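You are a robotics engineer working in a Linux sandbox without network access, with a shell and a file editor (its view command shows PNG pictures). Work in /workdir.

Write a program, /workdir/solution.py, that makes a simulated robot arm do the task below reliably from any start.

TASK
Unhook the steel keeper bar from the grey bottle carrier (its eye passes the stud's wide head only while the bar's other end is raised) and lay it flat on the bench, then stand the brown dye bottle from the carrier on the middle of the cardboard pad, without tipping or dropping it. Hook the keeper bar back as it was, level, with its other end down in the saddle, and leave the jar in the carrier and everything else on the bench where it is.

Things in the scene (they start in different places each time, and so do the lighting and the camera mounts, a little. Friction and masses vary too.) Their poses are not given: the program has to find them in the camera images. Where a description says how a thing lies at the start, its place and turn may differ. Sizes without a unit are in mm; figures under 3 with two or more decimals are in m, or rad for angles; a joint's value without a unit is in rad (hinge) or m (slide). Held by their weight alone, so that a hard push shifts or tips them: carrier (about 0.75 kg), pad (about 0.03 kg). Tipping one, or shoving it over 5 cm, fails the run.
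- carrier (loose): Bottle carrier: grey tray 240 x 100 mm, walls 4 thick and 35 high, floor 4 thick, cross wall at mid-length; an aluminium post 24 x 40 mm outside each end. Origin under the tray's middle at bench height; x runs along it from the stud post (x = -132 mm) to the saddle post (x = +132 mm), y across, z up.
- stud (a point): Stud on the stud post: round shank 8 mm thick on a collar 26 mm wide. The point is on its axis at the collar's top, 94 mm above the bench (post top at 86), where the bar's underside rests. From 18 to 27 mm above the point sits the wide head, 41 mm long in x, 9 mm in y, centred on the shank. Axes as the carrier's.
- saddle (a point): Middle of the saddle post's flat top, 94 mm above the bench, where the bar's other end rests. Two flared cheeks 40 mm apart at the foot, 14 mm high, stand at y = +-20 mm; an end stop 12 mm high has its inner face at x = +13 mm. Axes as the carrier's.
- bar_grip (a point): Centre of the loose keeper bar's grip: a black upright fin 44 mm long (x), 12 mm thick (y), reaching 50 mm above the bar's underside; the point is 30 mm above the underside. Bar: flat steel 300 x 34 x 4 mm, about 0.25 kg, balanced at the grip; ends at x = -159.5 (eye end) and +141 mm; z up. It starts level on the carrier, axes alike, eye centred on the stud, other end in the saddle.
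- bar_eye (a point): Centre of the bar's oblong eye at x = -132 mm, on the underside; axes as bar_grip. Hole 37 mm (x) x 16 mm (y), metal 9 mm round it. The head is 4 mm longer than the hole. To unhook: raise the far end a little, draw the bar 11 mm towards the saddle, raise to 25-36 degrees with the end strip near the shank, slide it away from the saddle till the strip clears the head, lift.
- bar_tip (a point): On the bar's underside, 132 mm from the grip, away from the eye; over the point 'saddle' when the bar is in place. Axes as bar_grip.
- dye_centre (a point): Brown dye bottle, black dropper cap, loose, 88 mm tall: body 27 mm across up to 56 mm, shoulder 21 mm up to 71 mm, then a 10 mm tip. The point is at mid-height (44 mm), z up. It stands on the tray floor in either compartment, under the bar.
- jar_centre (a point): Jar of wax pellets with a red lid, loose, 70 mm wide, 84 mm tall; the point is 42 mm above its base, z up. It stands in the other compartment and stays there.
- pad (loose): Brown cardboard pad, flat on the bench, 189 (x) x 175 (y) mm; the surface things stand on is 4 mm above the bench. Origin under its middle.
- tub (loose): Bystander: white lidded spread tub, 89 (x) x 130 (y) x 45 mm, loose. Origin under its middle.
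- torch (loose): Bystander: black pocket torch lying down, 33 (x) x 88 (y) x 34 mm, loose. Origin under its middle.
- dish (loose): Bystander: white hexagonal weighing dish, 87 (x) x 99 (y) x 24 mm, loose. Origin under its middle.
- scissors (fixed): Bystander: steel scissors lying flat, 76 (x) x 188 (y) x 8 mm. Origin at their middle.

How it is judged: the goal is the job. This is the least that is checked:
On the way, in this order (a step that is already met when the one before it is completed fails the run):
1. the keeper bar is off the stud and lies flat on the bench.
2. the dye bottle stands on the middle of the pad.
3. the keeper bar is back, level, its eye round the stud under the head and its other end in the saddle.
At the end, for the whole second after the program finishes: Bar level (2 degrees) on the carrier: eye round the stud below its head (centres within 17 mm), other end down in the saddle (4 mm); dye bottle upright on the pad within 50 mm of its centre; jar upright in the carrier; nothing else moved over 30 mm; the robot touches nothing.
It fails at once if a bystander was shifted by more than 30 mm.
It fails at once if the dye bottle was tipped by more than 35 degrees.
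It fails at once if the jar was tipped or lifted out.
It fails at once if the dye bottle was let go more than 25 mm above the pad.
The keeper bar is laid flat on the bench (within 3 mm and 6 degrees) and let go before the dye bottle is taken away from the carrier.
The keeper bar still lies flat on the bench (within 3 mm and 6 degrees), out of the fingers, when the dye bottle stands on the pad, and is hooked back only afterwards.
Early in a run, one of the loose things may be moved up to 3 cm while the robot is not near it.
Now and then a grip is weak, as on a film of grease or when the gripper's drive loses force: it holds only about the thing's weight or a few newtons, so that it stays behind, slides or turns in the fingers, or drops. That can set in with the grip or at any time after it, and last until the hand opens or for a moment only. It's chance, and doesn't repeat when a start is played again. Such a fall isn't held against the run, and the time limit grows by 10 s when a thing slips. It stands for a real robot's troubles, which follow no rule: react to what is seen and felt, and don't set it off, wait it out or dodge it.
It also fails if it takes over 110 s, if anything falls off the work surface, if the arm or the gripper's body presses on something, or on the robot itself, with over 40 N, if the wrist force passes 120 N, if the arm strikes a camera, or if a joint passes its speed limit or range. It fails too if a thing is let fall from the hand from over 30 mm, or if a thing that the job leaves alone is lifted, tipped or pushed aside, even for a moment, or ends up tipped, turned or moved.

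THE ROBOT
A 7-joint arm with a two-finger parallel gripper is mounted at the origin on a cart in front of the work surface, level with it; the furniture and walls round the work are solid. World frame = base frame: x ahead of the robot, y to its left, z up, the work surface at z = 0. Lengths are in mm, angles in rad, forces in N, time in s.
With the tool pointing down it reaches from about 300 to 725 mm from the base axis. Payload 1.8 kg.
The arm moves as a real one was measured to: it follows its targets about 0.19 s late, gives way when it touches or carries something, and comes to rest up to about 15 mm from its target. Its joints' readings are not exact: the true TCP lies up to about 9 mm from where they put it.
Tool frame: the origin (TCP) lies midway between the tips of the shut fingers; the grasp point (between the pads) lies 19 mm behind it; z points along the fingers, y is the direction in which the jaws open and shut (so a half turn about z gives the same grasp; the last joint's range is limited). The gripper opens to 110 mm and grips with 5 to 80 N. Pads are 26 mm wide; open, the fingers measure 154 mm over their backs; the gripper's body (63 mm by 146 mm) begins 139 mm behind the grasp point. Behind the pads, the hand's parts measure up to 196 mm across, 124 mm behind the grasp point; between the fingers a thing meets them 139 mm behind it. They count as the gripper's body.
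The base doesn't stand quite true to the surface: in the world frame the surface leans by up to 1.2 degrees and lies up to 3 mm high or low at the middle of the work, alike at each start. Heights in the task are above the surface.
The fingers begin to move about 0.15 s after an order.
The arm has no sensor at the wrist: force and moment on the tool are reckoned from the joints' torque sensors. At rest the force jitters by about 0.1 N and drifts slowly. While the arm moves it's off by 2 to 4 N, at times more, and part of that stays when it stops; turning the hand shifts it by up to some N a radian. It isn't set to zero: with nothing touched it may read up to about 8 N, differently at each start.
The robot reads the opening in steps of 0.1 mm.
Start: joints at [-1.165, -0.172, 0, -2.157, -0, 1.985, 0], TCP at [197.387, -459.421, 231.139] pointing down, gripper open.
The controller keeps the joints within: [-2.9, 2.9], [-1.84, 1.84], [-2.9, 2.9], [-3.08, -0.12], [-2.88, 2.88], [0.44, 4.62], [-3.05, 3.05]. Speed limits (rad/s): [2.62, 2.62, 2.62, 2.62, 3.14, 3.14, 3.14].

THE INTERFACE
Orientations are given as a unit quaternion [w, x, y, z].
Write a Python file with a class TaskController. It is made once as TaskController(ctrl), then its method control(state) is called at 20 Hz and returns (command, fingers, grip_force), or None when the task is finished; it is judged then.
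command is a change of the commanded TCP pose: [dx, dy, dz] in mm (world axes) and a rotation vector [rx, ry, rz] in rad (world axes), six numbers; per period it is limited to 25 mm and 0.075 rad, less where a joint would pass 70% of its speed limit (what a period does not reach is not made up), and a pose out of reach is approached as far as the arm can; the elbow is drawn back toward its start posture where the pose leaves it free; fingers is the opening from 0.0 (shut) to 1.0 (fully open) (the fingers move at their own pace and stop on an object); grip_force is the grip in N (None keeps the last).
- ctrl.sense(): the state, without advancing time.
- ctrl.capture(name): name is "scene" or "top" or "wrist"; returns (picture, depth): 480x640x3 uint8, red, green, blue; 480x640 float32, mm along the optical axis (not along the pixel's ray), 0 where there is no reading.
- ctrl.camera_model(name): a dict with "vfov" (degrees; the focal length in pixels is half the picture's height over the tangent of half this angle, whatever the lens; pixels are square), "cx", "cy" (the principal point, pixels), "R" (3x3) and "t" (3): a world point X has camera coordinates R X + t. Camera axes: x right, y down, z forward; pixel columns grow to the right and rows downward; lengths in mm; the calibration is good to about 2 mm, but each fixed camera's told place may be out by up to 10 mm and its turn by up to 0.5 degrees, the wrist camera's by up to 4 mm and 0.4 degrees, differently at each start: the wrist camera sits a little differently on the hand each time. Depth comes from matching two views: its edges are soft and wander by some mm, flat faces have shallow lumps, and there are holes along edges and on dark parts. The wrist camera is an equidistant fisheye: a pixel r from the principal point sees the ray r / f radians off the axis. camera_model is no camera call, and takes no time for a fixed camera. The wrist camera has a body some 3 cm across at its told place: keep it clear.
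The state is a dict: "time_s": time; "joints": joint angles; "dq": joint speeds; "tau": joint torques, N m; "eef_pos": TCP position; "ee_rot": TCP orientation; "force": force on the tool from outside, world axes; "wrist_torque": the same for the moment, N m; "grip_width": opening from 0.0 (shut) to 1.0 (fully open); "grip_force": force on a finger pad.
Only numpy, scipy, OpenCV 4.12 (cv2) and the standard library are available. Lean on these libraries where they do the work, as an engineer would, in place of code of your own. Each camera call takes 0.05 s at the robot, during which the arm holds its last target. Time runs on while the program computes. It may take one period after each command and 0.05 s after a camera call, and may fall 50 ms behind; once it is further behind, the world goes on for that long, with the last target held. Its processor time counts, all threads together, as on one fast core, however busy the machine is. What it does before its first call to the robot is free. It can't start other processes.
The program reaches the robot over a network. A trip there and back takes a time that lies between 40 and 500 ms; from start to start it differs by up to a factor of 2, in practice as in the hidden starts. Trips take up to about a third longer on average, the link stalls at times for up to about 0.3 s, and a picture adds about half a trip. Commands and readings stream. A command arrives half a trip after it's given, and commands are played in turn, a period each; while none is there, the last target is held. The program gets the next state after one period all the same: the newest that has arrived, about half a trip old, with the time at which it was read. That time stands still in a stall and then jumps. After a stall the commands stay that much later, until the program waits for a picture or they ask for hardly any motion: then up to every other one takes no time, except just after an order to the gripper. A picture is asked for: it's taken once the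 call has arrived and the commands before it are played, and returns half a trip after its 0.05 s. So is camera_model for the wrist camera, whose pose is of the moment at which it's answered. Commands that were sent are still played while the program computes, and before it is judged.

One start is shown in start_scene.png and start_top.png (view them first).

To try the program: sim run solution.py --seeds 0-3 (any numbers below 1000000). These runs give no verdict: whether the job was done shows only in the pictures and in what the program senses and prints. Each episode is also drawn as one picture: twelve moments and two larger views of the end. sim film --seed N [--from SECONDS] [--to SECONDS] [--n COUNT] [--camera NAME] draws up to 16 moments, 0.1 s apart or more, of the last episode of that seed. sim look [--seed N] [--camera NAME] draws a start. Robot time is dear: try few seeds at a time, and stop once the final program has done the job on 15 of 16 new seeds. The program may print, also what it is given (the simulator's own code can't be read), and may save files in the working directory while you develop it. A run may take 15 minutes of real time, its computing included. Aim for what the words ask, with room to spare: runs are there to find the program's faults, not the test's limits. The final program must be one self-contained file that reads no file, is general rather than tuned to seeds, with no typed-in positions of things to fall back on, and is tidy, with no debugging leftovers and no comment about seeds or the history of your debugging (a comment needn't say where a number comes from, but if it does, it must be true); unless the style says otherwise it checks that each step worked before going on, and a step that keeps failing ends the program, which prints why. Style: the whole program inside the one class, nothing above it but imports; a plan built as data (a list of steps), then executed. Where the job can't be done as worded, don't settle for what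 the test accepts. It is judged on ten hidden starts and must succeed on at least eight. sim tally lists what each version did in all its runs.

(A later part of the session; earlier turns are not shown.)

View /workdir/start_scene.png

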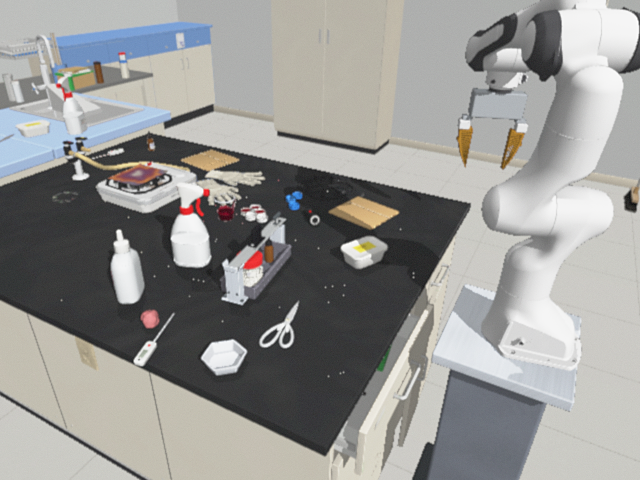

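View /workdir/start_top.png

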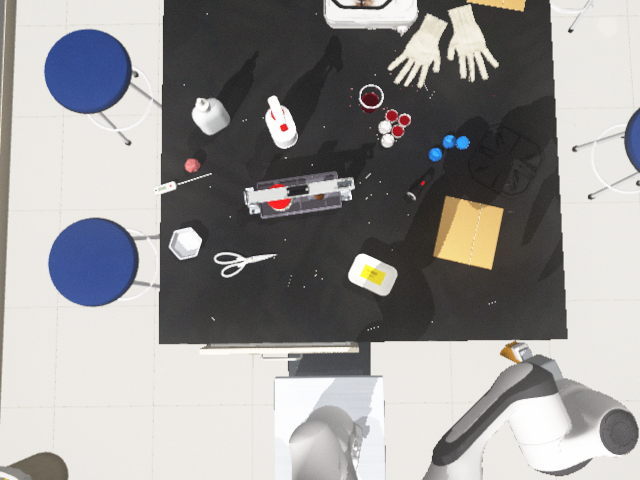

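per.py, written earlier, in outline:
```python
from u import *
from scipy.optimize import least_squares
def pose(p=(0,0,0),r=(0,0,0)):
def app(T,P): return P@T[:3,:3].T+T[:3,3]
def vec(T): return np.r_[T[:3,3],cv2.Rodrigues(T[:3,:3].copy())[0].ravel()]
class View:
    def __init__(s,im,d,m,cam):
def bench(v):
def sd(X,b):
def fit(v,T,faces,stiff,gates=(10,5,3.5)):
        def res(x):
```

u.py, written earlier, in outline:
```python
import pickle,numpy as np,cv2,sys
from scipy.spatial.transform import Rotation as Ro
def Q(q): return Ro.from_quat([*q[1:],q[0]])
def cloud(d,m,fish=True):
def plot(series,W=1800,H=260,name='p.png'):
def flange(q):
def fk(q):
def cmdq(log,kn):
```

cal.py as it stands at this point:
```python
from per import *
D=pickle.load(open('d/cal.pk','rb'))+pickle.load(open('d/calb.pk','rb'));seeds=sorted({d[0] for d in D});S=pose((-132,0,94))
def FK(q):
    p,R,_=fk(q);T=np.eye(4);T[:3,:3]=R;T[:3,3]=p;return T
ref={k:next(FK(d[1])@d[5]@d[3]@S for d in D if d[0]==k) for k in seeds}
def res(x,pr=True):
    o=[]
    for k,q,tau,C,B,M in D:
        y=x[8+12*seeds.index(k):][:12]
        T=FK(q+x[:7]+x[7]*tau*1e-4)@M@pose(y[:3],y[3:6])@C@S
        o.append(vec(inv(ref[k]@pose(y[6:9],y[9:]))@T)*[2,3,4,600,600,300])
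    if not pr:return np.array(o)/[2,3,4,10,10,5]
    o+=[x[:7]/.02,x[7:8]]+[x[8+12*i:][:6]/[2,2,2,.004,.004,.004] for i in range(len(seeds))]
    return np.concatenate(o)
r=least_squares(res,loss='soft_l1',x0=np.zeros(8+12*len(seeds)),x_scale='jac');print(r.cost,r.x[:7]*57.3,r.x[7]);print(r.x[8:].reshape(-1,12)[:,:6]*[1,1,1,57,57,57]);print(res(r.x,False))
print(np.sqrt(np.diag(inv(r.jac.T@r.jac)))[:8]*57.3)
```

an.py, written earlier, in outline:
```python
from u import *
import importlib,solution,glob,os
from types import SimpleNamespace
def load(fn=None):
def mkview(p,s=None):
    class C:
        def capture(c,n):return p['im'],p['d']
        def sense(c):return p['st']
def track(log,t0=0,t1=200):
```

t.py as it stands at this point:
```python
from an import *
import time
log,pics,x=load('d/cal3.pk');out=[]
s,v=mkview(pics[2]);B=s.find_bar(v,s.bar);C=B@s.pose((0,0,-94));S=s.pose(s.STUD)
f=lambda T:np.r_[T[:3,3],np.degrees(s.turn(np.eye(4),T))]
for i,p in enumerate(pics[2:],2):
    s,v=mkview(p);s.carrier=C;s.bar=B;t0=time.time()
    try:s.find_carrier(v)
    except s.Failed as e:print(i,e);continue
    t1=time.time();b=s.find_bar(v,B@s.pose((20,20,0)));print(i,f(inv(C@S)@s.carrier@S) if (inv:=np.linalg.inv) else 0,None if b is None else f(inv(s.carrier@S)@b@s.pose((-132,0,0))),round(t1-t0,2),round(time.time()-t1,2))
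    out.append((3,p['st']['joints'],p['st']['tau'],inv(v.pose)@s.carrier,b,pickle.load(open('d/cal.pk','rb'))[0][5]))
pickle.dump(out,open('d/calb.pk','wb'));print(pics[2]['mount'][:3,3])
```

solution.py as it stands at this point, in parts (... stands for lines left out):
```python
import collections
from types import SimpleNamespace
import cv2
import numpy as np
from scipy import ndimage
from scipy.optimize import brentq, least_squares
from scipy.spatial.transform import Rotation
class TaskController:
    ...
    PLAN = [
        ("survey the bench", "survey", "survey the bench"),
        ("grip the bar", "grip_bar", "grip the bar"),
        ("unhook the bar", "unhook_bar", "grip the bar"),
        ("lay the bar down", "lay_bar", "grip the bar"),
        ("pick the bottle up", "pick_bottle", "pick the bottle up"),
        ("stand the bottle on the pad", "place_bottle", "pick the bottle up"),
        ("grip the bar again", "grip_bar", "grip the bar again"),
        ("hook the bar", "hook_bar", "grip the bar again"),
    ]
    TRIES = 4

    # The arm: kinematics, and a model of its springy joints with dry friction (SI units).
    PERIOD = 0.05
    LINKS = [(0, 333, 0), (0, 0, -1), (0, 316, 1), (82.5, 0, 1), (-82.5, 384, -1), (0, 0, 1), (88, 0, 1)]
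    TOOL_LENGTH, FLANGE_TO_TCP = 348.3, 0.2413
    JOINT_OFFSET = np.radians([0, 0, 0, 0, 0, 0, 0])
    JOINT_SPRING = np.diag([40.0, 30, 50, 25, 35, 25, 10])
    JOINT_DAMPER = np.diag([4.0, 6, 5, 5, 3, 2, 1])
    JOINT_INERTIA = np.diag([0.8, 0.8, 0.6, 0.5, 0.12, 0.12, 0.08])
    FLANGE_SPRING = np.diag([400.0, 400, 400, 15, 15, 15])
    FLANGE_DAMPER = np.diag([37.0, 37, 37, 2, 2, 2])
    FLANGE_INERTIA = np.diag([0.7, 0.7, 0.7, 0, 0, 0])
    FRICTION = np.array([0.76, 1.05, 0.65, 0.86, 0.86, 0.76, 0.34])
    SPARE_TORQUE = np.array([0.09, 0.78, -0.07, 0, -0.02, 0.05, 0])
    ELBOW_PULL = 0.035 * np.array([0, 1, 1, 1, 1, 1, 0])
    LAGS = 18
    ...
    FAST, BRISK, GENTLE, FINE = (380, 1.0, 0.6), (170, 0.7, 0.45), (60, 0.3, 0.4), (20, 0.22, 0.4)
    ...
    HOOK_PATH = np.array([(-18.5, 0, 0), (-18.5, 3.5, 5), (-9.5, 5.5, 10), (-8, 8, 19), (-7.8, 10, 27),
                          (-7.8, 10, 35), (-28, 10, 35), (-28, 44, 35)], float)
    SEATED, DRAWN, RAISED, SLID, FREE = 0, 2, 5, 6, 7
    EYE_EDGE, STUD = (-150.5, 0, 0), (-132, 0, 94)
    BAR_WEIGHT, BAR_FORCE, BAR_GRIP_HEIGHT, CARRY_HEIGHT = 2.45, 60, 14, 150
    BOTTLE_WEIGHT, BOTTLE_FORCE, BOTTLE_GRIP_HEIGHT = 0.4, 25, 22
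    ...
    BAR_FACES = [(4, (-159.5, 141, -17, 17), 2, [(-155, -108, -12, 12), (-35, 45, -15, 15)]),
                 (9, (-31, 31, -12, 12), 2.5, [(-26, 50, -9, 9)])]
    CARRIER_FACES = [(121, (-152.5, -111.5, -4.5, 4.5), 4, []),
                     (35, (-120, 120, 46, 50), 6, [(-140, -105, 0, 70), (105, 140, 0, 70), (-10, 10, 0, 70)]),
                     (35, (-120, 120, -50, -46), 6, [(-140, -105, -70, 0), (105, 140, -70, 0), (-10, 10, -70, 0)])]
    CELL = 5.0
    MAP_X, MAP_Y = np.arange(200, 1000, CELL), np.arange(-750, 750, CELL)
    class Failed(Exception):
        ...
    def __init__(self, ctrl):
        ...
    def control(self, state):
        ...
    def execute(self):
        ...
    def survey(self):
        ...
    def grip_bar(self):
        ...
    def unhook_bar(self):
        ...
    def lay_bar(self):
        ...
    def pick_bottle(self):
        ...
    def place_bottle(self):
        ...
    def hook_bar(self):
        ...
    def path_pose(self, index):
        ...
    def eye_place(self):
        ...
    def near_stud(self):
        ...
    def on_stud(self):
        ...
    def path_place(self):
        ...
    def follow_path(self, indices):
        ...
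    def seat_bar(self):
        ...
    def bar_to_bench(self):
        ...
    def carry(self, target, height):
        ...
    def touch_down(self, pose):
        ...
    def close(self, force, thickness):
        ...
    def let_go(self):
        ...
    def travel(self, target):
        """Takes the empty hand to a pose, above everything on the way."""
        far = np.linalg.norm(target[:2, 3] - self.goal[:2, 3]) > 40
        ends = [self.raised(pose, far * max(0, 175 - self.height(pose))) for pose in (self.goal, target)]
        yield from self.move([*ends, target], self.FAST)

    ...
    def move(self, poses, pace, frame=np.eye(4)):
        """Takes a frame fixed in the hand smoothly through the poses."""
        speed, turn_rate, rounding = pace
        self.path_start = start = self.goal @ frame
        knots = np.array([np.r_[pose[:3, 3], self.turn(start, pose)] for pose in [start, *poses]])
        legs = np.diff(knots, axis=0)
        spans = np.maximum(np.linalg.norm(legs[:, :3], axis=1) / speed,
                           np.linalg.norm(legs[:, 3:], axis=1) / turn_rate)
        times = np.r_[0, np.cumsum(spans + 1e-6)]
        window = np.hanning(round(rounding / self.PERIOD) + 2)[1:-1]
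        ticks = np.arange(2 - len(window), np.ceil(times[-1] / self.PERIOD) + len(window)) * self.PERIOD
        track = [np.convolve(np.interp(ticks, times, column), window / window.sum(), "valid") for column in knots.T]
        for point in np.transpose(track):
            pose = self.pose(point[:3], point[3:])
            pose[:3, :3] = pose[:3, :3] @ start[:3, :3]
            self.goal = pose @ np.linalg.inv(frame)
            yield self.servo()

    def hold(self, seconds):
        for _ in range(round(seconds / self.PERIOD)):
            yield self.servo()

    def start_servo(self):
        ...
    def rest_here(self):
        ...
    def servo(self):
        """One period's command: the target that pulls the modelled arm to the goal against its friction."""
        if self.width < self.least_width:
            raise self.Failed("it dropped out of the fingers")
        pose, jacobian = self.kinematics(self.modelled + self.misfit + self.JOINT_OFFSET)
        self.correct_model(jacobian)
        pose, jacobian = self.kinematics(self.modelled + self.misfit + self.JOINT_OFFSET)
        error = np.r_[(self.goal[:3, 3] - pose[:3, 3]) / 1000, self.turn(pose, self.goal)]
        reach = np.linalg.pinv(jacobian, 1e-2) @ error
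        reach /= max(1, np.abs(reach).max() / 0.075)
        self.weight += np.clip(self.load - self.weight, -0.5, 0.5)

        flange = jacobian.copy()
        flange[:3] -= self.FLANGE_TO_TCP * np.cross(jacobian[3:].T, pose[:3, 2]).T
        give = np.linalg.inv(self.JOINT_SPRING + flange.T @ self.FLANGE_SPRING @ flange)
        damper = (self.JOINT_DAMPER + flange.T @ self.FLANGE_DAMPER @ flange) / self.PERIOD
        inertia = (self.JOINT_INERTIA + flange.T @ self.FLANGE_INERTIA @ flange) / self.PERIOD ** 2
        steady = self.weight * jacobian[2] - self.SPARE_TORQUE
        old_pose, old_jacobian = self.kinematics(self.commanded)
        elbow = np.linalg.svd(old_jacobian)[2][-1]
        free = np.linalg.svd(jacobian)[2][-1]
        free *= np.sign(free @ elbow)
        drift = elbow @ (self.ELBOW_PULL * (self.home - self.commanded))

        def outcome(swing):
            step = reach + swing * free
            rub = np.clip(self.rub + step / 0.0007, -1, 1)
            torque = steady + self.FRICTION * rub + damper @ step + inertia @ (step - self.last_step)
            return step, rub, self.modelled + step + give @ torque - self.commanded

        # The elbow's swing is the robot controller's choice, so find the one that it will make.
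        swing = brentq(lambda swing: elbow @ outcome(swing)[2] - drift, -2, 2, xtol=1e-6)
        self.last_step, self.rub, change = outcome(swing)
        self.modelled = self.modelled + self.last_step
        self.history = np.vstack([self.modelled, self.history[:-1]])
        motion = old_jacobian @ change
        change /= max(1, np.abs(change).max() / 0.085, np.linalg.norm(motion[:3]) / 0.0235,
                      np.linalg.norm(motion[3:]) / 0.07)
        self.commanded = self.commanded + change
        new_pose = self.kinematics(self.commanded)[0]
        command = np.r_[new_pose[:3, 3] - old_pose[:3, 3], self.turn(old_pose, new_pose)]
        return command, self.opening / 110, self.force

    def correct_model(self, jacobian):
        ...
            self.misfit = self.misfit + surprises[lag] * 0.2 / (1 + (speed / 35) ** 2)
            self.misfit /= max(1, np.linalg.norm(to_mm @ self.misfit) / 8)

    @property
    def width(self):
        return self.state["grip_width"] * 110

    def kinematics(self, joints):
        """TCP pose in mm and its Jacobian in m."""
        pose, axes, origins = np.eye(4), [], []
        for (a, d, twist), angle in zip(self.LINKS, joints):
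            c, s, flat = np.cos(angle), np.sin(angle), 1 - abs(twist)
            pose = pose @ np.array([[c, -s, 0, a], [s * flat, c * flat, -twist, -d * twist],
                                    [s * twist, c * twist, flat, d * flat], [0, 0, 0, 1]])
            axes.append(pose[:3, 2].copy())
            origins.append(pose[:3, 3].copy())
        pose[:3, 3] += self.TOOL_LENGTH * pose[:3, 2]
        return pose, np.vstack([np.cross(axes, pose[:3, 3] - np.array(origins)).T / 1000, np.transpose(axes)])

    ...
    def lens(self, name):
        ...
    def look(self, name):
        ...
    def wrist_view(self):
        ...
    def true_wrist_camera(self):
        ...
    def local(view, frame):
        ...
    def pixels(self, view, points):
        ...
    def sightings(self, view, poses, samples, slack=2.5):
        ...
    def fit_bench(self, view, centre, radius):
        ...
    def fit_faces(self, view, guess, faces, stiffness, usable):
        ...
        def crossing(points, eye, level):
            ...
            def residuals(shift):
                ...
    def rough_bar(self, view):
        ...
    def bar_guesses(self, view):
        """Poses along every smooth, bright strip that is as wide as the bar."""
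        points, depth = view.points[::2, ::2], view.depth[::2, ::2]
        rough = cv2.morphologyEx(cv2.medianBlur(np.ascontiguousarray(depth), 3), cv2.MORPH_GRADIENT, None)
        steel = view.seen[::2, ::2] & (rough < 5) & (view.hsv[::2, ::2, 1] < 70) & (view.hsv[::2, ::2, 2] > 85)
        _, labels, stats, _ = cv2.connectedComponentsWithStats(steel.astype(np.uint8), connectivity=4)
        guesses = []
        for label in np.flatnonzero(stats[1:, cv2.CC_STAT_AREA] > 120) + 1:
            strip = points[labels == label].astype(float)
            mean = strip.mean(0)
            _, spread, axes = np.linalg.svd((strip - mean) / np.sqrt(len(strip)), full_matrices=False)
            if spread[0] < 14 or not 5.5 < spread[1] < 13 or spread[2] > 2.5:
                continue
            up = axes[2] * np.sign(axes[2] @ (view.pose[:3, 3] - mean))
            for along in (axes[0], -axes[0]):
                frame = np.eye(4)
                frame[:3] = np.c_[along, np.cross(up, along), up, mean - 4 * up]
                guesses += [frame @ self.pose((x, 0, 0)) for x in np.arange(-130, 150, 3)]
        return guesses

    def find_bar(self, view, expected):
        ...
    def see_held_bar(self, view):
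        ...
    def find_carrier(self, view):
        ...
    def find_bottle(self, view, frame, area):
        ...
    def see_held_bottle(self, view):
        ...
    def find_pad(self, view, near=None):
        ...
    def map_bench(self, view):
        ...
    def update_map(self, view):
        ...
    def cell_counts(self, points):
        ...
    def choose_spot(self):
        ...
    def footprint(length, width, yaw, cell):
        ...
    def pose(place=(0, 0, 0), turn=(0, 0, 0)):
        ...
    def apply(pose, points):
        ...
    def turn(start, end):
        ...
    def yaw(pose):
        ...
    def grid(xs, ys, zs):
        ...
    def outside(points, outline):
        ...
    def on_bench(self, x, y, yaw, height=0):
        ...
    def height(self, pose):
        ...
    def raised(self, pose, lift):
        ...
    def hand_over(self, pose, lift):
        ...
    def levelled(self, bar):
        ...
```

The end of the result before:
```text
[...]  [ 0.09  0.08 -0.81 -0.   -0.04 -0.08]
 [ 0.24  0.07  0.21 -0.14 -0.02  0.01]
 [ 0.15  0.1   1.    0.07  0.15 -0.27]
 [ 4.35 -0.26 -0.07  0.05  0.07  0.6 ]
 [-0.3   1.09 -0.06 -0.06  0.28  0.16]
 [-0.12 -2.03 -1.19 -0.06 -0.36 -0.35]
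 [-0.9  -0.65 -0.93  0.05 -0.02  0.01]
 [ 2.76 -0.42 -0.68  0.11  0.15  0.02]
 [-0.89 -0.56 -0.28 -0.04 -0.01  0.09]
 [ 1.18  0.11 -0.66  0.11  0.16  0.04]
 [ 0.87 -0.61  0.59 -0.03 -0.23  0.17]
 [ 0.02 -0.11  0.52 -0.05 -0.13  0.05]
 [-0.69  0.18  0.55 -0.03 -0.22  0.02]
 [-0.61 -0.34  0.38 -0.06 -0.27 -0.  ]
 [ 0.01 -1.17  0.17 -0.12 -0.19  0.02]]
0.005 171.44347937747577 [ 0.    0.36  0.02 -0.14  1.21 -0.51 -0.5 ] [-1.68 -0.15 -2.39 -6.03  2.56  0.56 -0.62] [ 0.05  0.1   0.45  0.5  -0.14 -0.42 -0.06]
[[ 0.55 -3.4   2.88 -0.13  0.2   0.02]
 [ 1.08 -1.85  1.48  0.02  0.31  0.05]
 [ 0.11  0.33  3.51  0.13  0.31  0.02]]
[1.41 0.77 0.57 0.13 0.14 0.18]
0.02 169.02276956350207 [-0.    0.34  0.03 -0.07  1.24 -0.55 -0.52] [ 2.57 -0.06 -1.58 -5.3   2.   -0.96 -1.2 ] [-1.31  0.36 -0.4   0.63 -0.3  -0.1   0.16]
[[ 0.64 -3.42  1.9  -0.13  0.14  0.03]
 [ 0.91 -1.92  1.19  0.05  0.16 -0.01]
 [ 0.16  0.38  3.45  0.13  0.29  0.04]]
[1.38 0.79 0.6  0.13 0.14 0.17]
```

```bash
cd /workdir; cat > cal3.py <<'E'
from per import *
import u
D=pickle.load(open('d/cal.pk','rb'))+pickle.load(open('d/calb.pk','rb'));seeds=sorted({d[0] for d in D});S=pose((-132,0,94))
qm=np.array([0,.2,0,-1.9,0,2,1.5])
def FK(q,g=np.zeros((7,4))):
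    T=np.eye(4)
    for (a,d,k),x,e in zip(DH,q,g):
        ca,sa=(1,0) if k==0 else (0,k); c,s=np.cos(x),np.sin(x)
        T=T@np.array([[c,-s,0,a],[s*ca,c*ca,-sa,-d*sa],[s*sa,c*sa,ca,d*ca],[0,0,0,1]])
        if e.any():T=T@pose((e[0]*500,e[1]*500,0),(e[2],e[3],0))
    return T@pose((0,0,348.3))
ref={k:next(FK(d[1])@d[5]@d[3]@S for d in D if d[0]==k) for k in seeds}
for mode,n in (('gain',7),('gain2',14),('dh',28),('perseed',21)):
  def res(x,pr=True):
    o=[];z=x[7:7+n]
    for (k,q,tau,C,B,M) in D:
        i=seeds.index(k);y=x[7+n+12*i:][:12];qq=q+x[:7];g=np.zeros((7,4))
        if mode=='gain':qq=qq+z*(q-qm)
        if mode=='gain2':qq=qq+z[:7]*np.sin(q-qm)+z[7:]*(1-np.cos(q-qm))
        if mode=='dh':g=z.reshape(7,4)
        if mode=='perseed':qq=qq+z[7*i:7*i+7]
        T=FK(qq,g)@M@pose(y[:3],y[3:6])@C@S
        o.append(vec(inv(ref[k]@pose(y[6:9],y[9:]))@T)*[2,3,4,600,600,300])
    if not pr:return np.array(o)/[2,3,4,10,10,5]
    o+=[x[:7]/.02,z/.02]+[x[7+n+12*i:][:6]/[2,2,2,.004,.004,.004] for i in range(len(seeds))]
    return np.concatenate(o)
  r=least_squares(res,np.zeros(7+n+12*len(seeds)),x_scale='jac',loss='soft_l1',max_nfev=30);print(mode,r.cost,r.x[:7]*57.3,r.x[7:7+n]*57.3);print(r.x[7+n:].reshape(-1,12)[:,:6]*[1,1,1,57,57,57]);print(res(r.x,False).std(0))
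  if mode=='gain':print(res(r.x,False))
E
OMP_NUM_THREADS=1 python3 cal3.py
```

```text
gain 169.36067579634363 [ 0.    0.41 -0.43  0.24  1.32 -0.82 -0.55] [-0.39 -0.1  -0.36 -0.21  0.08 -0.23 -0.11]
[[ 0.42 -2.49  0.03 -0.21  0.09  0.02]
 [ 0.72 -1.45  0.74 -0.01  0.08  0.04]
 [ 0.45  0.97  2.09  0.13  0.24 -0.02]]
[1.39 0.79 0.56 0.15 0.15 0.18]
[[-0.1  -0.92  1.02 -0.09  0.27 -0.19]
 [-0.14  0.04 -0.06  0.    0.01  0.01]
 [ 0.22  0.12 -0.04  0.01 -0.01 -0.01]
 [-0.11  0.15 -0.02  0.01 -0.02 -0.02]
 [-0.11 -0.15  0.04  0.03 -0.34  0.19]
 [-0.06  0.26 -0.08  0.01  0.   -0.05]
 [ 0.37 -0.04 -0.09  0.    0.02  0.08]
 [ 2.6  -0.12  0.56 -0.05 -0.09  0.03]
 [-0.34 -0.06 -0.02  0.01  0.01 -0.01]
 [ 0.08  0.14 -0.08  0.04  0.08 -0.09]
 [ 0.62 -0.03  0.04 -0.01 -0.01  0.06]
 [-0.34  0.22 -0.01 -0.01 -0.04  0.05]
 [-0.65 -0.12 -0.23  0.02  0.05 -0.05]
 [ 2.09  0.19 -0.16  0.02 -0.1  -0.05]
 [-2.03  1.46 -0.28  0.22  0.08  0.01]
 [ 4.72 -0.7  -0.19 -0.01  0.    0.22]
 [-0.27  0.29 -0.23  0.12  0.35 -0.37]
 [ 0.76  1.87  2.3  -0.7   0.05 -0.25]
 [ 0.09  0.96  0.76  0.01 -0.01 -0.08]
 [-0.81  0.12 -0.04  0.05 -0.05 -0.05]
 [ 0.03  0.85  0.38  0.09  0.13  0.15]
 [ 0.06 -0.09 -0.37  0.11  0.07  0.11]
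 [ 0.07 -0.06  0.74 -0.04  0.07  0.24]
 [-0.08  0.3   0.44 -0.34 -0.03 -0.27]
 [ 4.75 -0.68 -0.33  0.01  0.06  0.65]
 [-0.6   1.4  -0.06 -0.04  0.27 -0.01]
 [-0.29 -2.31 -0.3  -0.13 -0.29 -0.43]
 [-0.79 -0.55 -0.49  0.06 -0.02  0.  ]
 [ 2.24 -0.33 -0.43  0.12  0.16 -0.06]
 [-1.47  0.2  -0.26  0.05 -0.03 -0.02]
 [ 1.19  0.86 -0.79  0.19  0.09 -0.04]
 [ 0.71 -0.99  0.77 -0.08 -0.19  0.24]
 [ 0.3  -0.11  0.22 -0.04 -0.08  0.12]
 [-0.47 -0.17  0.24 -0.04 -0.15  0.09]
 [-0.39 -1.06  0.89 -0.14 -0.32  0.  ]
 [-0.49 -1.44  0.71 -0.16 -0.21 -0.11]]
gain2 157.30014565314127 [ 0.    0.25 -0.4  -0.07  1.28 -0.65 -0.66] [-0.53 -0.35 -0.41 -0.43 -0.18 -0.52 -0.12 -0.03  0.85  0.23 -0.04  0.66 -1.01  0.04]
[[ 0.07 -1.66  0.62 -0.12  0.14  0.04]
 [ 0.39 -1.39  0.49  0.04  0.17  0.09]
 [ 0.5   0.84  1.48  0.09  0.23 -0.06]]
[1.44 0.9  0.38 0.12 0.14 0.17]
dh 138.1581274200228 [-0.    0.13  0.    0.08  0.69 -0.22 -0.25] [ 0.02  0.11  0.03  0.13 -0.13  0.29 -0.1  -0.   -0.15  0.1  -0.07 -0.03  0.   -0.59 -0.08  0.66  0.1  -0.16 -0.08  0.22 -0.15 -0.04  0.04  0.22 -0.04 -0.06 -0.35  0.14]
[[-0.28 -1.44  0.23 -0.17  0.08  0.07]
 [ 0.11 -0.06 -0.94  0.18  0.01  0.02]
 [ 0.14  1.58  0.68 -0.   -0.08 -0.1 ]]
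[1.28 0.68 0.47 0.14 0.12 0.19]
perseed 182.86962340884455 [-0.    0.31 -0.72 -0.08  0.99 -0.44 -0.52] [-0.    0.66 -1.01  0.56  0.33 -0.3  -0.17  0.   -0.35 -0.56 -1.33  0.19  0.21 -0.29 -0.    0.06  0.78  0.29  0.26 -0.34 -0.03]
[[ 0.42 -2.41  3.39 -0.03  0.13  0.02]
 [ 0.56 -1.7   0.27 -0.    0.12  0.01]
 [ 0.62  0.52  3.25  0.13  0.24  0.03]]
[1.43 0.89 0.61 0.14 0.14 0.21]
```

```bash
cd /workdir; cat >> cal.py <<'E'
rr=res(r.x,False)
L={0:[l[0] for l in pickle.load(open('d/ex0.pk','rb'))[0]],1:[l[0] for l in pickle.load(open('d/ex1.pk','rb'))[0]],3:[l['st'] for l in pickle.load(open('d/cal3.pk','rb'))[0]]}
print('====')
for d,e in zip(D,rr):
    Qs=np.array([s['joints'] for s in L[d[0]]]);i=np.linalg.norm(Qs-d[1],axis=1).argmin()
    print(d[0],e[:3],d[1],d[2][[0,2,4]],((d[1]-Qs[i-2])*1e3)[[0,2,4]].round(),((d[1]-Qs[max(0,i-25)])*1e3)[[0,2,4]].round())
E
python3 cal.py | sed -n '/====/,$p'
```

```text
====
0 [ 0.14 -0.93  1.59] [-0.28  0.22  0.35 -1.63 -0.09  1.85  2.07] [-0.99  0.84  1.4 ] [ 56. -60.   0.] [ 368. -216. -104.]
0 [-0.14  0.09 -0.  ] [-0.11  0.22  0.09 -1.83 -0.04  2.03  1.99] [-0.85 -1.07  1.41] [ 12. -13.   3.] [ 44. -80.  15.]
0 [ 0.16  0.12 -0.03] [-0.08  0.21  0.05 -1.85 -0.01  2.06  1.97] [0.88 0.29 1.96] [ 6. -6.  1.] [ 28. -30.   7.]
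0 [-0.16  0.11 -0.  ] [-0.04  0.18  0.02 -1.87 -0.01  2.07  1.96] [ 0.01 -0.79  1.73] [-0. -0.  0.] [ 0. -0.  0.]
0 [-0.38 -0.29  0.02] [-0.29  0.1  -0.03 -1.98  0.61  2.06  1.38] [-1.44  0.09  2.  ] [-14.  14.   0.] [-95.   5. 171.]
0 [-0.03  0.21 -0.08] [-0.08  0.2   0.06 -1.87  0.01  2.09  1.95] [-0.35 -0.93  0.03] [ 13. -13.   0.] [  93.  -16. -179.]
0 [ 0.45  0.04 -0.21] [-0.04  0.28  0.02 -1.88 -0.01  2.13  1.96] [-0.03 -0.76  0.15] [ 3. -3.  0.] [ 12. -12.  -0.]
1 [ 2.36 -0.03  0.67] [-0.36 -0.06  0.47 -1.96  0.04  1.92  1.3 ] [ 1.1  -1.14  0.04] [ 85. -85.  -8.] [ 436.   81. -114.]
1 [-0.34 -0.12  0.03] [-0.15  0.02  0.22 -1.98  0.01  1.99  1.28] [1.91 0.87 0.21] [ 38. -37.   0.] [ 144. -189.  -24.]
1 [ 0.18 -0.11 -0.07] [ 0.06  0.05 -0.01 -1.96 -0.03  2.    1.23] [0.02 0.3  0.1 ] [0. 0. 0.] [ -4.  -0. -39.]
1 [ 0.56  0.18 -0.09] [-0.13  0.13  0.05 -1.8   0.24  1.76  1.07] [0.91 0.49 1.75] [ 0. -1. -0.] [  0. -22.   0.]
1 [-0.54  0.57  0.07] [-0.38  0.3   0.14 -1.59  0.43  1.55  0.93] [0.76 3.03 2.44] [-0. -0. -0.] [-23.  -2.  -0.]
1 [-0.59 -0.24 -0.25] [-0.05  0.04  0.11 -1.96  0.02  1.98  1.25] [2.04 1.   0.22] [ 22. -22.  -1.] [ 108.  -35. -121.]
3 [ 1.77  0.18 -0.54] [-0.45 -0.06  0.32 -2.1   0.03  2.03  1.34] [-0.46 -2.25 -0.13] [ 54. -55.  -5.] [296. -30. -75.]
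3 [-2.58  1.69  0.18] [-0.65  0.34  0.1  -1.55  0.44  1.51  0.87] [-0.91  1.4   1.37] [  8.   9. -14.] [-213. -173.  373.]
3 [ 5.04 -0.99 -0.33] [-0.18 -0.09  0.33 -2.11 -0.34  1.98  1.78] [ 0.43 -1.67 -0.41] [ 46. -50.  -4.] [ 304.  139. -547.]
3 [ 0.34  0.31 -0.12] [-0.15  0.57  0.11 -1.16 -0.11  1.33  1.44] [-0.22  1.14  1.68] [ 35. -29.   6.] [  19. -199.  229.]
3 [-0.63  1.99  1.84] [-0.18 -0.44 -0.01 -2.54  0.12  2.38  1.23] [-0.06 -0.43  0.3 ] [-0.  4. -0.] [-28. -97. 197.]
3 [-0.24  0.88  0.8 ] [-0.17 -0.1   0.04 -1.86  0.01  1.76  1.35] [ 0.13 -0.96  0.23] [-0. -0. -2.] [   6.   46. -110.]
3 [-1.2  -0.23 -0.34] [-0.14 -0.13 -0.02 -2.13  0.    1.99  0.53] [ 0.52 -0.19  0.75] [ 1. -0.  0.] [ 25. -41.  -5.]
3 [0.24 0.86 0.12] [-0.14 -0.01  0.01 -1.98  0.01  1.97  2.15] [0.24 0.86 0.25] [-0.  1. -2.] [-0.  8. -2.]
3 [ 0.51 -0.13 -0.62] [-0.16  0.03 -0.01 -1.93  0.01  1.96  2.82] [-0.31  0.06  1.75] [ 0. -0. -0.] [-11. -17.   0.]
3 [0.48 0.05 0.33] [ 1.24  0.3  -1.55 -1.93  0.32  1.91  3.01] [ 1.8  -9.43  1.99] [ 34. -41.  14.] [ 1354. -1490.   314.]
3 [-0.26  1.29  1.94] [ 0.77  1.73 -2.24 -1.89  1.55  0.87  3.05] [ -0.36 -26.45   1.48] [ 9. -1.  9.] [-526. -576. 1115.]
3 [ 4.76 -0.36 -0.02] [ 1.62  0.85 -2.08 -2.35  1.    1.93  1.68] [  1.21 -20.7    0.73] [ 72. -24. -76.] [ 444.  -19. -332.]
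3 [ 0.4   1.28 -0.1 ] [ 1.98  0.85 -2.34 -2.47  0.54  1.79  0.44] [ -0.69 -15.17   1.56] [-15.   8.   9.] [ 127.  -84. -135.]
3 [-0.82 -2.47 -0.79] [ 0.83  0.18 -1.23 -1.87  0.12  1.92  0.69] [-0.63 -5.64  0.25] [-137.  167.  -75.] [-985.  946. -377.]
3 [-1.01 -0.5  -0.98] [ 0.28  0.1  -0.64 -1.9   0.32  1.83  0.69] [-0.75 -1.51  1.11] [-120.  113.   16.] [-505.  541.  206.]
3 [ 2.45 -0.7  -0.81] [ 0.17 -0.03 -0.27 -2.12 -0.04  2.08  1.07] [-0.86  0.57  0.53] [-51.  43.  17.] [ -94.  354. -352.]
3 [-1.2  -0.21 -0.57] [ 0.12 -0.05 -0.16 -2.13 -0.04  2.07  1.13] [-1.23  0.25  1.66] [-30.  20.   5.] [-109.  150.   18.]
3 [ 1.19  0.66 -1.07] [-0.04 -0.04 -0.09 -2.05  0.14  1.95  0.97] [-1.21  0.18  0.27] [-6.  8.  0.] [-72.  14. 115.]
3 [ 0.49 -0.66  0.65] [-0.35  0.14 -0.07 -1.74  0.5   1.55  0.65] [-2.04 -0.63  2.79] [-24.  16.  11.] [-173.   -0.  189.]
3 [-0.06  0.2   0.4 ] [-0.51  0.18  0.05 -1.61  0.48  1.45  0.67] [-1.81  0.43  1.2 ] [-5.  6. -1.] [-25.  23.  -3.]
3 [-0.77  0.08  0.36] [-0.53  0.18  0.08 -1.68  0.48  1.52  0.64] [-2.25 -0.77  2.66] [-1. -0.  1.] [-9. -4.  9.]
3 [-0.58 -1.19  0.61] [-0.27 -0.04  0.13 -2.04  0.16  1.95  0.95] [ 0.37 -1.06  1.96] [ 15. -16.  -4.] [ 150.   22. -217.]
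3 [-0.4  -1.76  0.39] [-0.12 -0.05  0.07 -2.13 -0.02  2.07  1.11] [-0.07 -1.12  1.67] [ 25.   1. -43.] [  65.  -14. -110.]
```

```bash
cd /workdir; cat > ed.py <<'E'
def rep(*pairs,fn='solution.py'):
    s=open(fn).read()
    for a,b in zip(pairs[::2],pairs[1::2]):
        assert s.count(a)==1,(s.count(a),a)
        s=s.replace(a,b)
    open(fn,'w').write(s)
E
python3 - <<'E'
from ed import rep
rep("np.radians([0, 0, 0, 0, 0, 0, 0])","np.radians([0, 0.33, 0.04, 0.18, 1.29, -0.75, -0.47])",
"    LAGS = 18\n","    JOINT_PACE = np.array([0.8, 0.7, 0.8, 0.75, 0.9, 0.9, 1.3])\n    LAGS = 18\n",
"""        self.path_start = start = self.goal @ frame
        knots = np.array([np.r_[pose[:3, 3], self.turn(start, pose)] for pose in [start, *poses]])
        legs = np.diff(knots, axis=0)
        spans = np.maximum(np.linalg.norm(legs[:, :3], axis=1) / speed,
                           np.linalg.norm(legs[:, 3:], axis=1) / turn_rate)
        times = np.r_[0, np.cumsum(spans + 1e-6)]
""","""        start = self.goal @ frame

        def hand_at(point):
            pose = self.pose(point[:3], point[3:])
            pose[:3, :3] = pose[:3, :3] @ start[:3, :3]
            return pose @ np.linalg.inv(frame)

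        corners = [np.r_[pose[:3, 3], self.turn(start, pose)] for pose in [start, *poses]]
        knots, times, joints = [corners[0]], [0.0], self.modelled + self.misfit + self.JOINT_OFFSET
        for first, last in zip(corners, corners[1:]):
            length, angle = np.linalg.norm((last - first).reshape(2, 3), axis=1)
            count = 1 + int(max(length / 60, angle / 0.2))
            for knot in np.linspace(first, last, count + 1)[1:]:
                step = self.joint_step(joints, hand_at(knot))
                joints = joints + step
                knots.append(knot)
                times.append(times[-1] + max(length / count / speed, angle / count / turn_rate,
                                             *np.abs(step) / self.JOINT_PACE, 1e-6))
""",
"""        track = [np.convolve(np.interp(ticks, times, column), window / window.sum(), "valid") for column in knots.T]
        for point in np.transpose(track):
            pose = self.pose(point[:3], point[3:])
            pose[:3, :3] = pose[:3, :3] @ start[:3, :3]
            self.goal = pose @ np.linalg.inv(frame)
""","""        track = [np.convolve(np.interp(ticks, times, column), window / window.sum(), "valid")
                 for column in np.transpose(knots)]
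        for point in np.transpose(track):
            self.goal = hand_at(point)
""",
"""        pose, jacobian = self.kinematics(self.modelled + self.misfit + self.JOINT_OFFSET)
        self.correct_model(jacobian)
        pose, jacobian = self.kinematics(self.modelled + self.misfit + self.JOINT_OFFSET)
        error = np.r_[(self.goal[:3, 3] - pose[:3, 3]) / 1000, self.turn(pose, self.goal)]
        reach = np.linalg.pinv(jacobian, 1e-2) @ error
""","""        pose, jacobian = self.kinematics(self.modelled)
        self.correct_model(jacobian)
        reach = self.joint_step(self.modelled + self.misfit + self.JOINT_OFFSET, self.goal)
""",
"""    def kinematics(self""","""    def joint_step(self, joints, target):
        pose, jacobian = self.kinematics(joints)
        return np.linalg.pinv(jacobian, 1e-2) @ np.r_[(target[:3, 3] - pose[:3, 3]) / 1000, self.turn(pose, target)]

    def kinematics(self""",
"""        yield from self.move([*ends, target], self.FAST)
""","""        # The last joint cannot turn the camera past the robot's side of the hand.
        turn = self.yaw(target) - self.yaw(self.goal)
        if abs(turn) > 2.8:
            yield from self.move([ends[0], ends[0] @ self.pose(turn=(0, 0, -turn / 2))], self.FAST)
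            ends[0] = self.goal
        yield from self.move([*ends, target], self.FAST)
""",
"""        steel = view.seen[::2, ::2] & (rough < 5) & (view.hsv[::2, ::2, 1] < 70) & (view.hsv[::2, ::2, 2] > 85)
""","""        proud = cv2.blur(self.local(view, self.bench)[::2, ::2, 2].clip(0, 6), (3, 3)) > 2.5
        steel = view.seen[::2, ::2] & (rough < 5.5) & proud & (view.hsv[::2, ::2, 1] < 70)
""","every smooth, bright strip","every smooth, grey strip")
E
cat > t.py <<'E'
from an import *
import time
inv=np.linalg.inv
log,pics,x=load('d/cal3.pk');out=[]
s,v=mkview(pics[2]);B=s.find_bar(v,s.bar)
f=lambda T:np.r_[T[:3,3],np.degrees(s.turn(np.eye(4),T))]
for i,p in enumerate(pics[2:],2):
    s,v=mkview(p);t1=time.time();b=s.find_bar(v,B@s.pose((20,20,0)));print(i,None if b is None else f(inv(B)@b),round(time.time()-t1,2))
E
OMP_NUM_THREADS=1 python3 t.py; cat solution.py wrap.txt > dev.py; sim run dev.py --seeds 0; python3 an.py
```

View /workdir/p.png

View /workdir/m.png

```text
2 [ 0. -0.  0. -0. -0. -0.] 0.07
3 None 0.03
4 [ 2.37 -0.63 -0.62 -1.64  0.1   0.26] 0.06
5 [-1.93 -0.5  -0.04  1.88  0.17 -0.06] 0.07
6 [-2.    1.19  2.43 -2.79  0.2  -0.23] 0.06
7 None 0.05
8 [-37.51 -27.7  -94.32  -0.39  -0.34  -2.83] 0.05
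9 [-2.49  1.09 -0.53 -2.8   0.71  0.44] 0.08
10 None 0.08
11 [-3.16  1.23  0.06 -2.57  0.55  0.  ] 0.07
12 [-4.27  2.22  1.27 -3.13  0.56 -0.45] 0.07
13 [ 1.28  1.1   0.4  -2.16  0.33  0.46] 0.05
14 [-0.86 -0.32  0.31 -2.49  0.12 -0.01] 0.06
15 [-30.05 -36.   -93.99  -0.14  -0.9   -0.46] 0.05
16 None 0.07
17 [ 1.39 -0.7  -0.51  1.18  0.09 -0.09] 0.08
18 [-3.03  0.24 -0.14  0.65  0.02  0.22] 0.07
19 [-0.66  0.65 -1.2   0.49  0.19 -0.04] 0.08
20 [-1.49  0.12  0.8   1.11 -0.26  0.18] 0.05
21 [-2.13  0.77  0.58  1.   -0.31  0.17] 0.04
22 [-2.94  0.84  0.44 -0.23 -0.29  0.29] 0.05
23 [-2.22 -0.93  1.37 -0.17 -0.17 -0.  ] 0.08
24 [-2.43 -1.58  1.27 -0.42 -0.15  0.11] 0.07
seed 0: ran (28.37 s, 0.99 s of it while the program computed)
  peaks (forces smoothed over 0.04 s; joint_speed as a share of its limit): {'wrist_N': 4.4, 'joint_speed': 0.42}
  printed:
    0.0 == survey
    0.7 == grip_bar
    3.5 stud d [-0.7, 0.4, 0.5, -0.5, 0.0, -0.2] eye [-17.8, -0.4, -0.5] 0.0
    5.9 held d [1.3, -1.1, -1.5, -0.0, -0.2, 0.5] abs [-0.3, 0.0, -20.0, 0.3, -0.1, 0.3] False
    5.9 stud d [2.7, 0.9, -1.9, 0.0, -0.1, 0.5] eye [-19.3, -3.3, -0.7] 0.1
    5.9 == unhook_bar
    7.8 held d [-0.1, 0.1, -0.2, 0.0, 0.2, 0.1] abs [-0.4, 0.2, -20.2, 0.3, 0.1, 0.4] False
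    7.8 stud d [-0.9, 0.4, 0.3, 0.0, -0.1, -0.1] eye [-9.0, 0.0, 4.7] 9.7
    10.8 held d [-0.2, -0.2, 0.0, -0.0, 0.1, -0.1] abs [-0.7, -0.1, -20.1, 0.3, 0.3, 0.3] False
    10.8 stud d [-0.8, -0.4, 0.9, 0.0, -0.2, 0.3] eye [-6.4, 0.3, 9.1] 35.0
    14.6 held d [-0.2, 0.3, 0.0, 0.0, 0.1, 0.1] abs [-0.9, 0.2, -20.1, 0.3, 0.3, 0.4] False
    14.6 == lay_bar
    17.8 held d [0.4, -0.1, -0.1, 0.0, -0.2, -0.0] abs [-0.5, 0.1, -20.2, 0.3, 0.1, 0.4] False
    21.1 == pick_bottle
    23.3 s: could not pick the bottle up: the stud is not in sight
    23.3 == pick_bottle
    24.7 s: could not pick the bottle up: the stud is not in sight
    24.7 == pick_bottle
    25.8 s: could not pick the bottle up: the stud is not in sight
    25.8 == pick_bottle
    26.9 s: could not pick the bottle up: the stud is not in sight
    Stopping: 'pick the bottle up' failed 4 times.
    d/r218068648.pk
seed 0 drawn, picture: /workdir/pics/film_6_0.png
1 run
```

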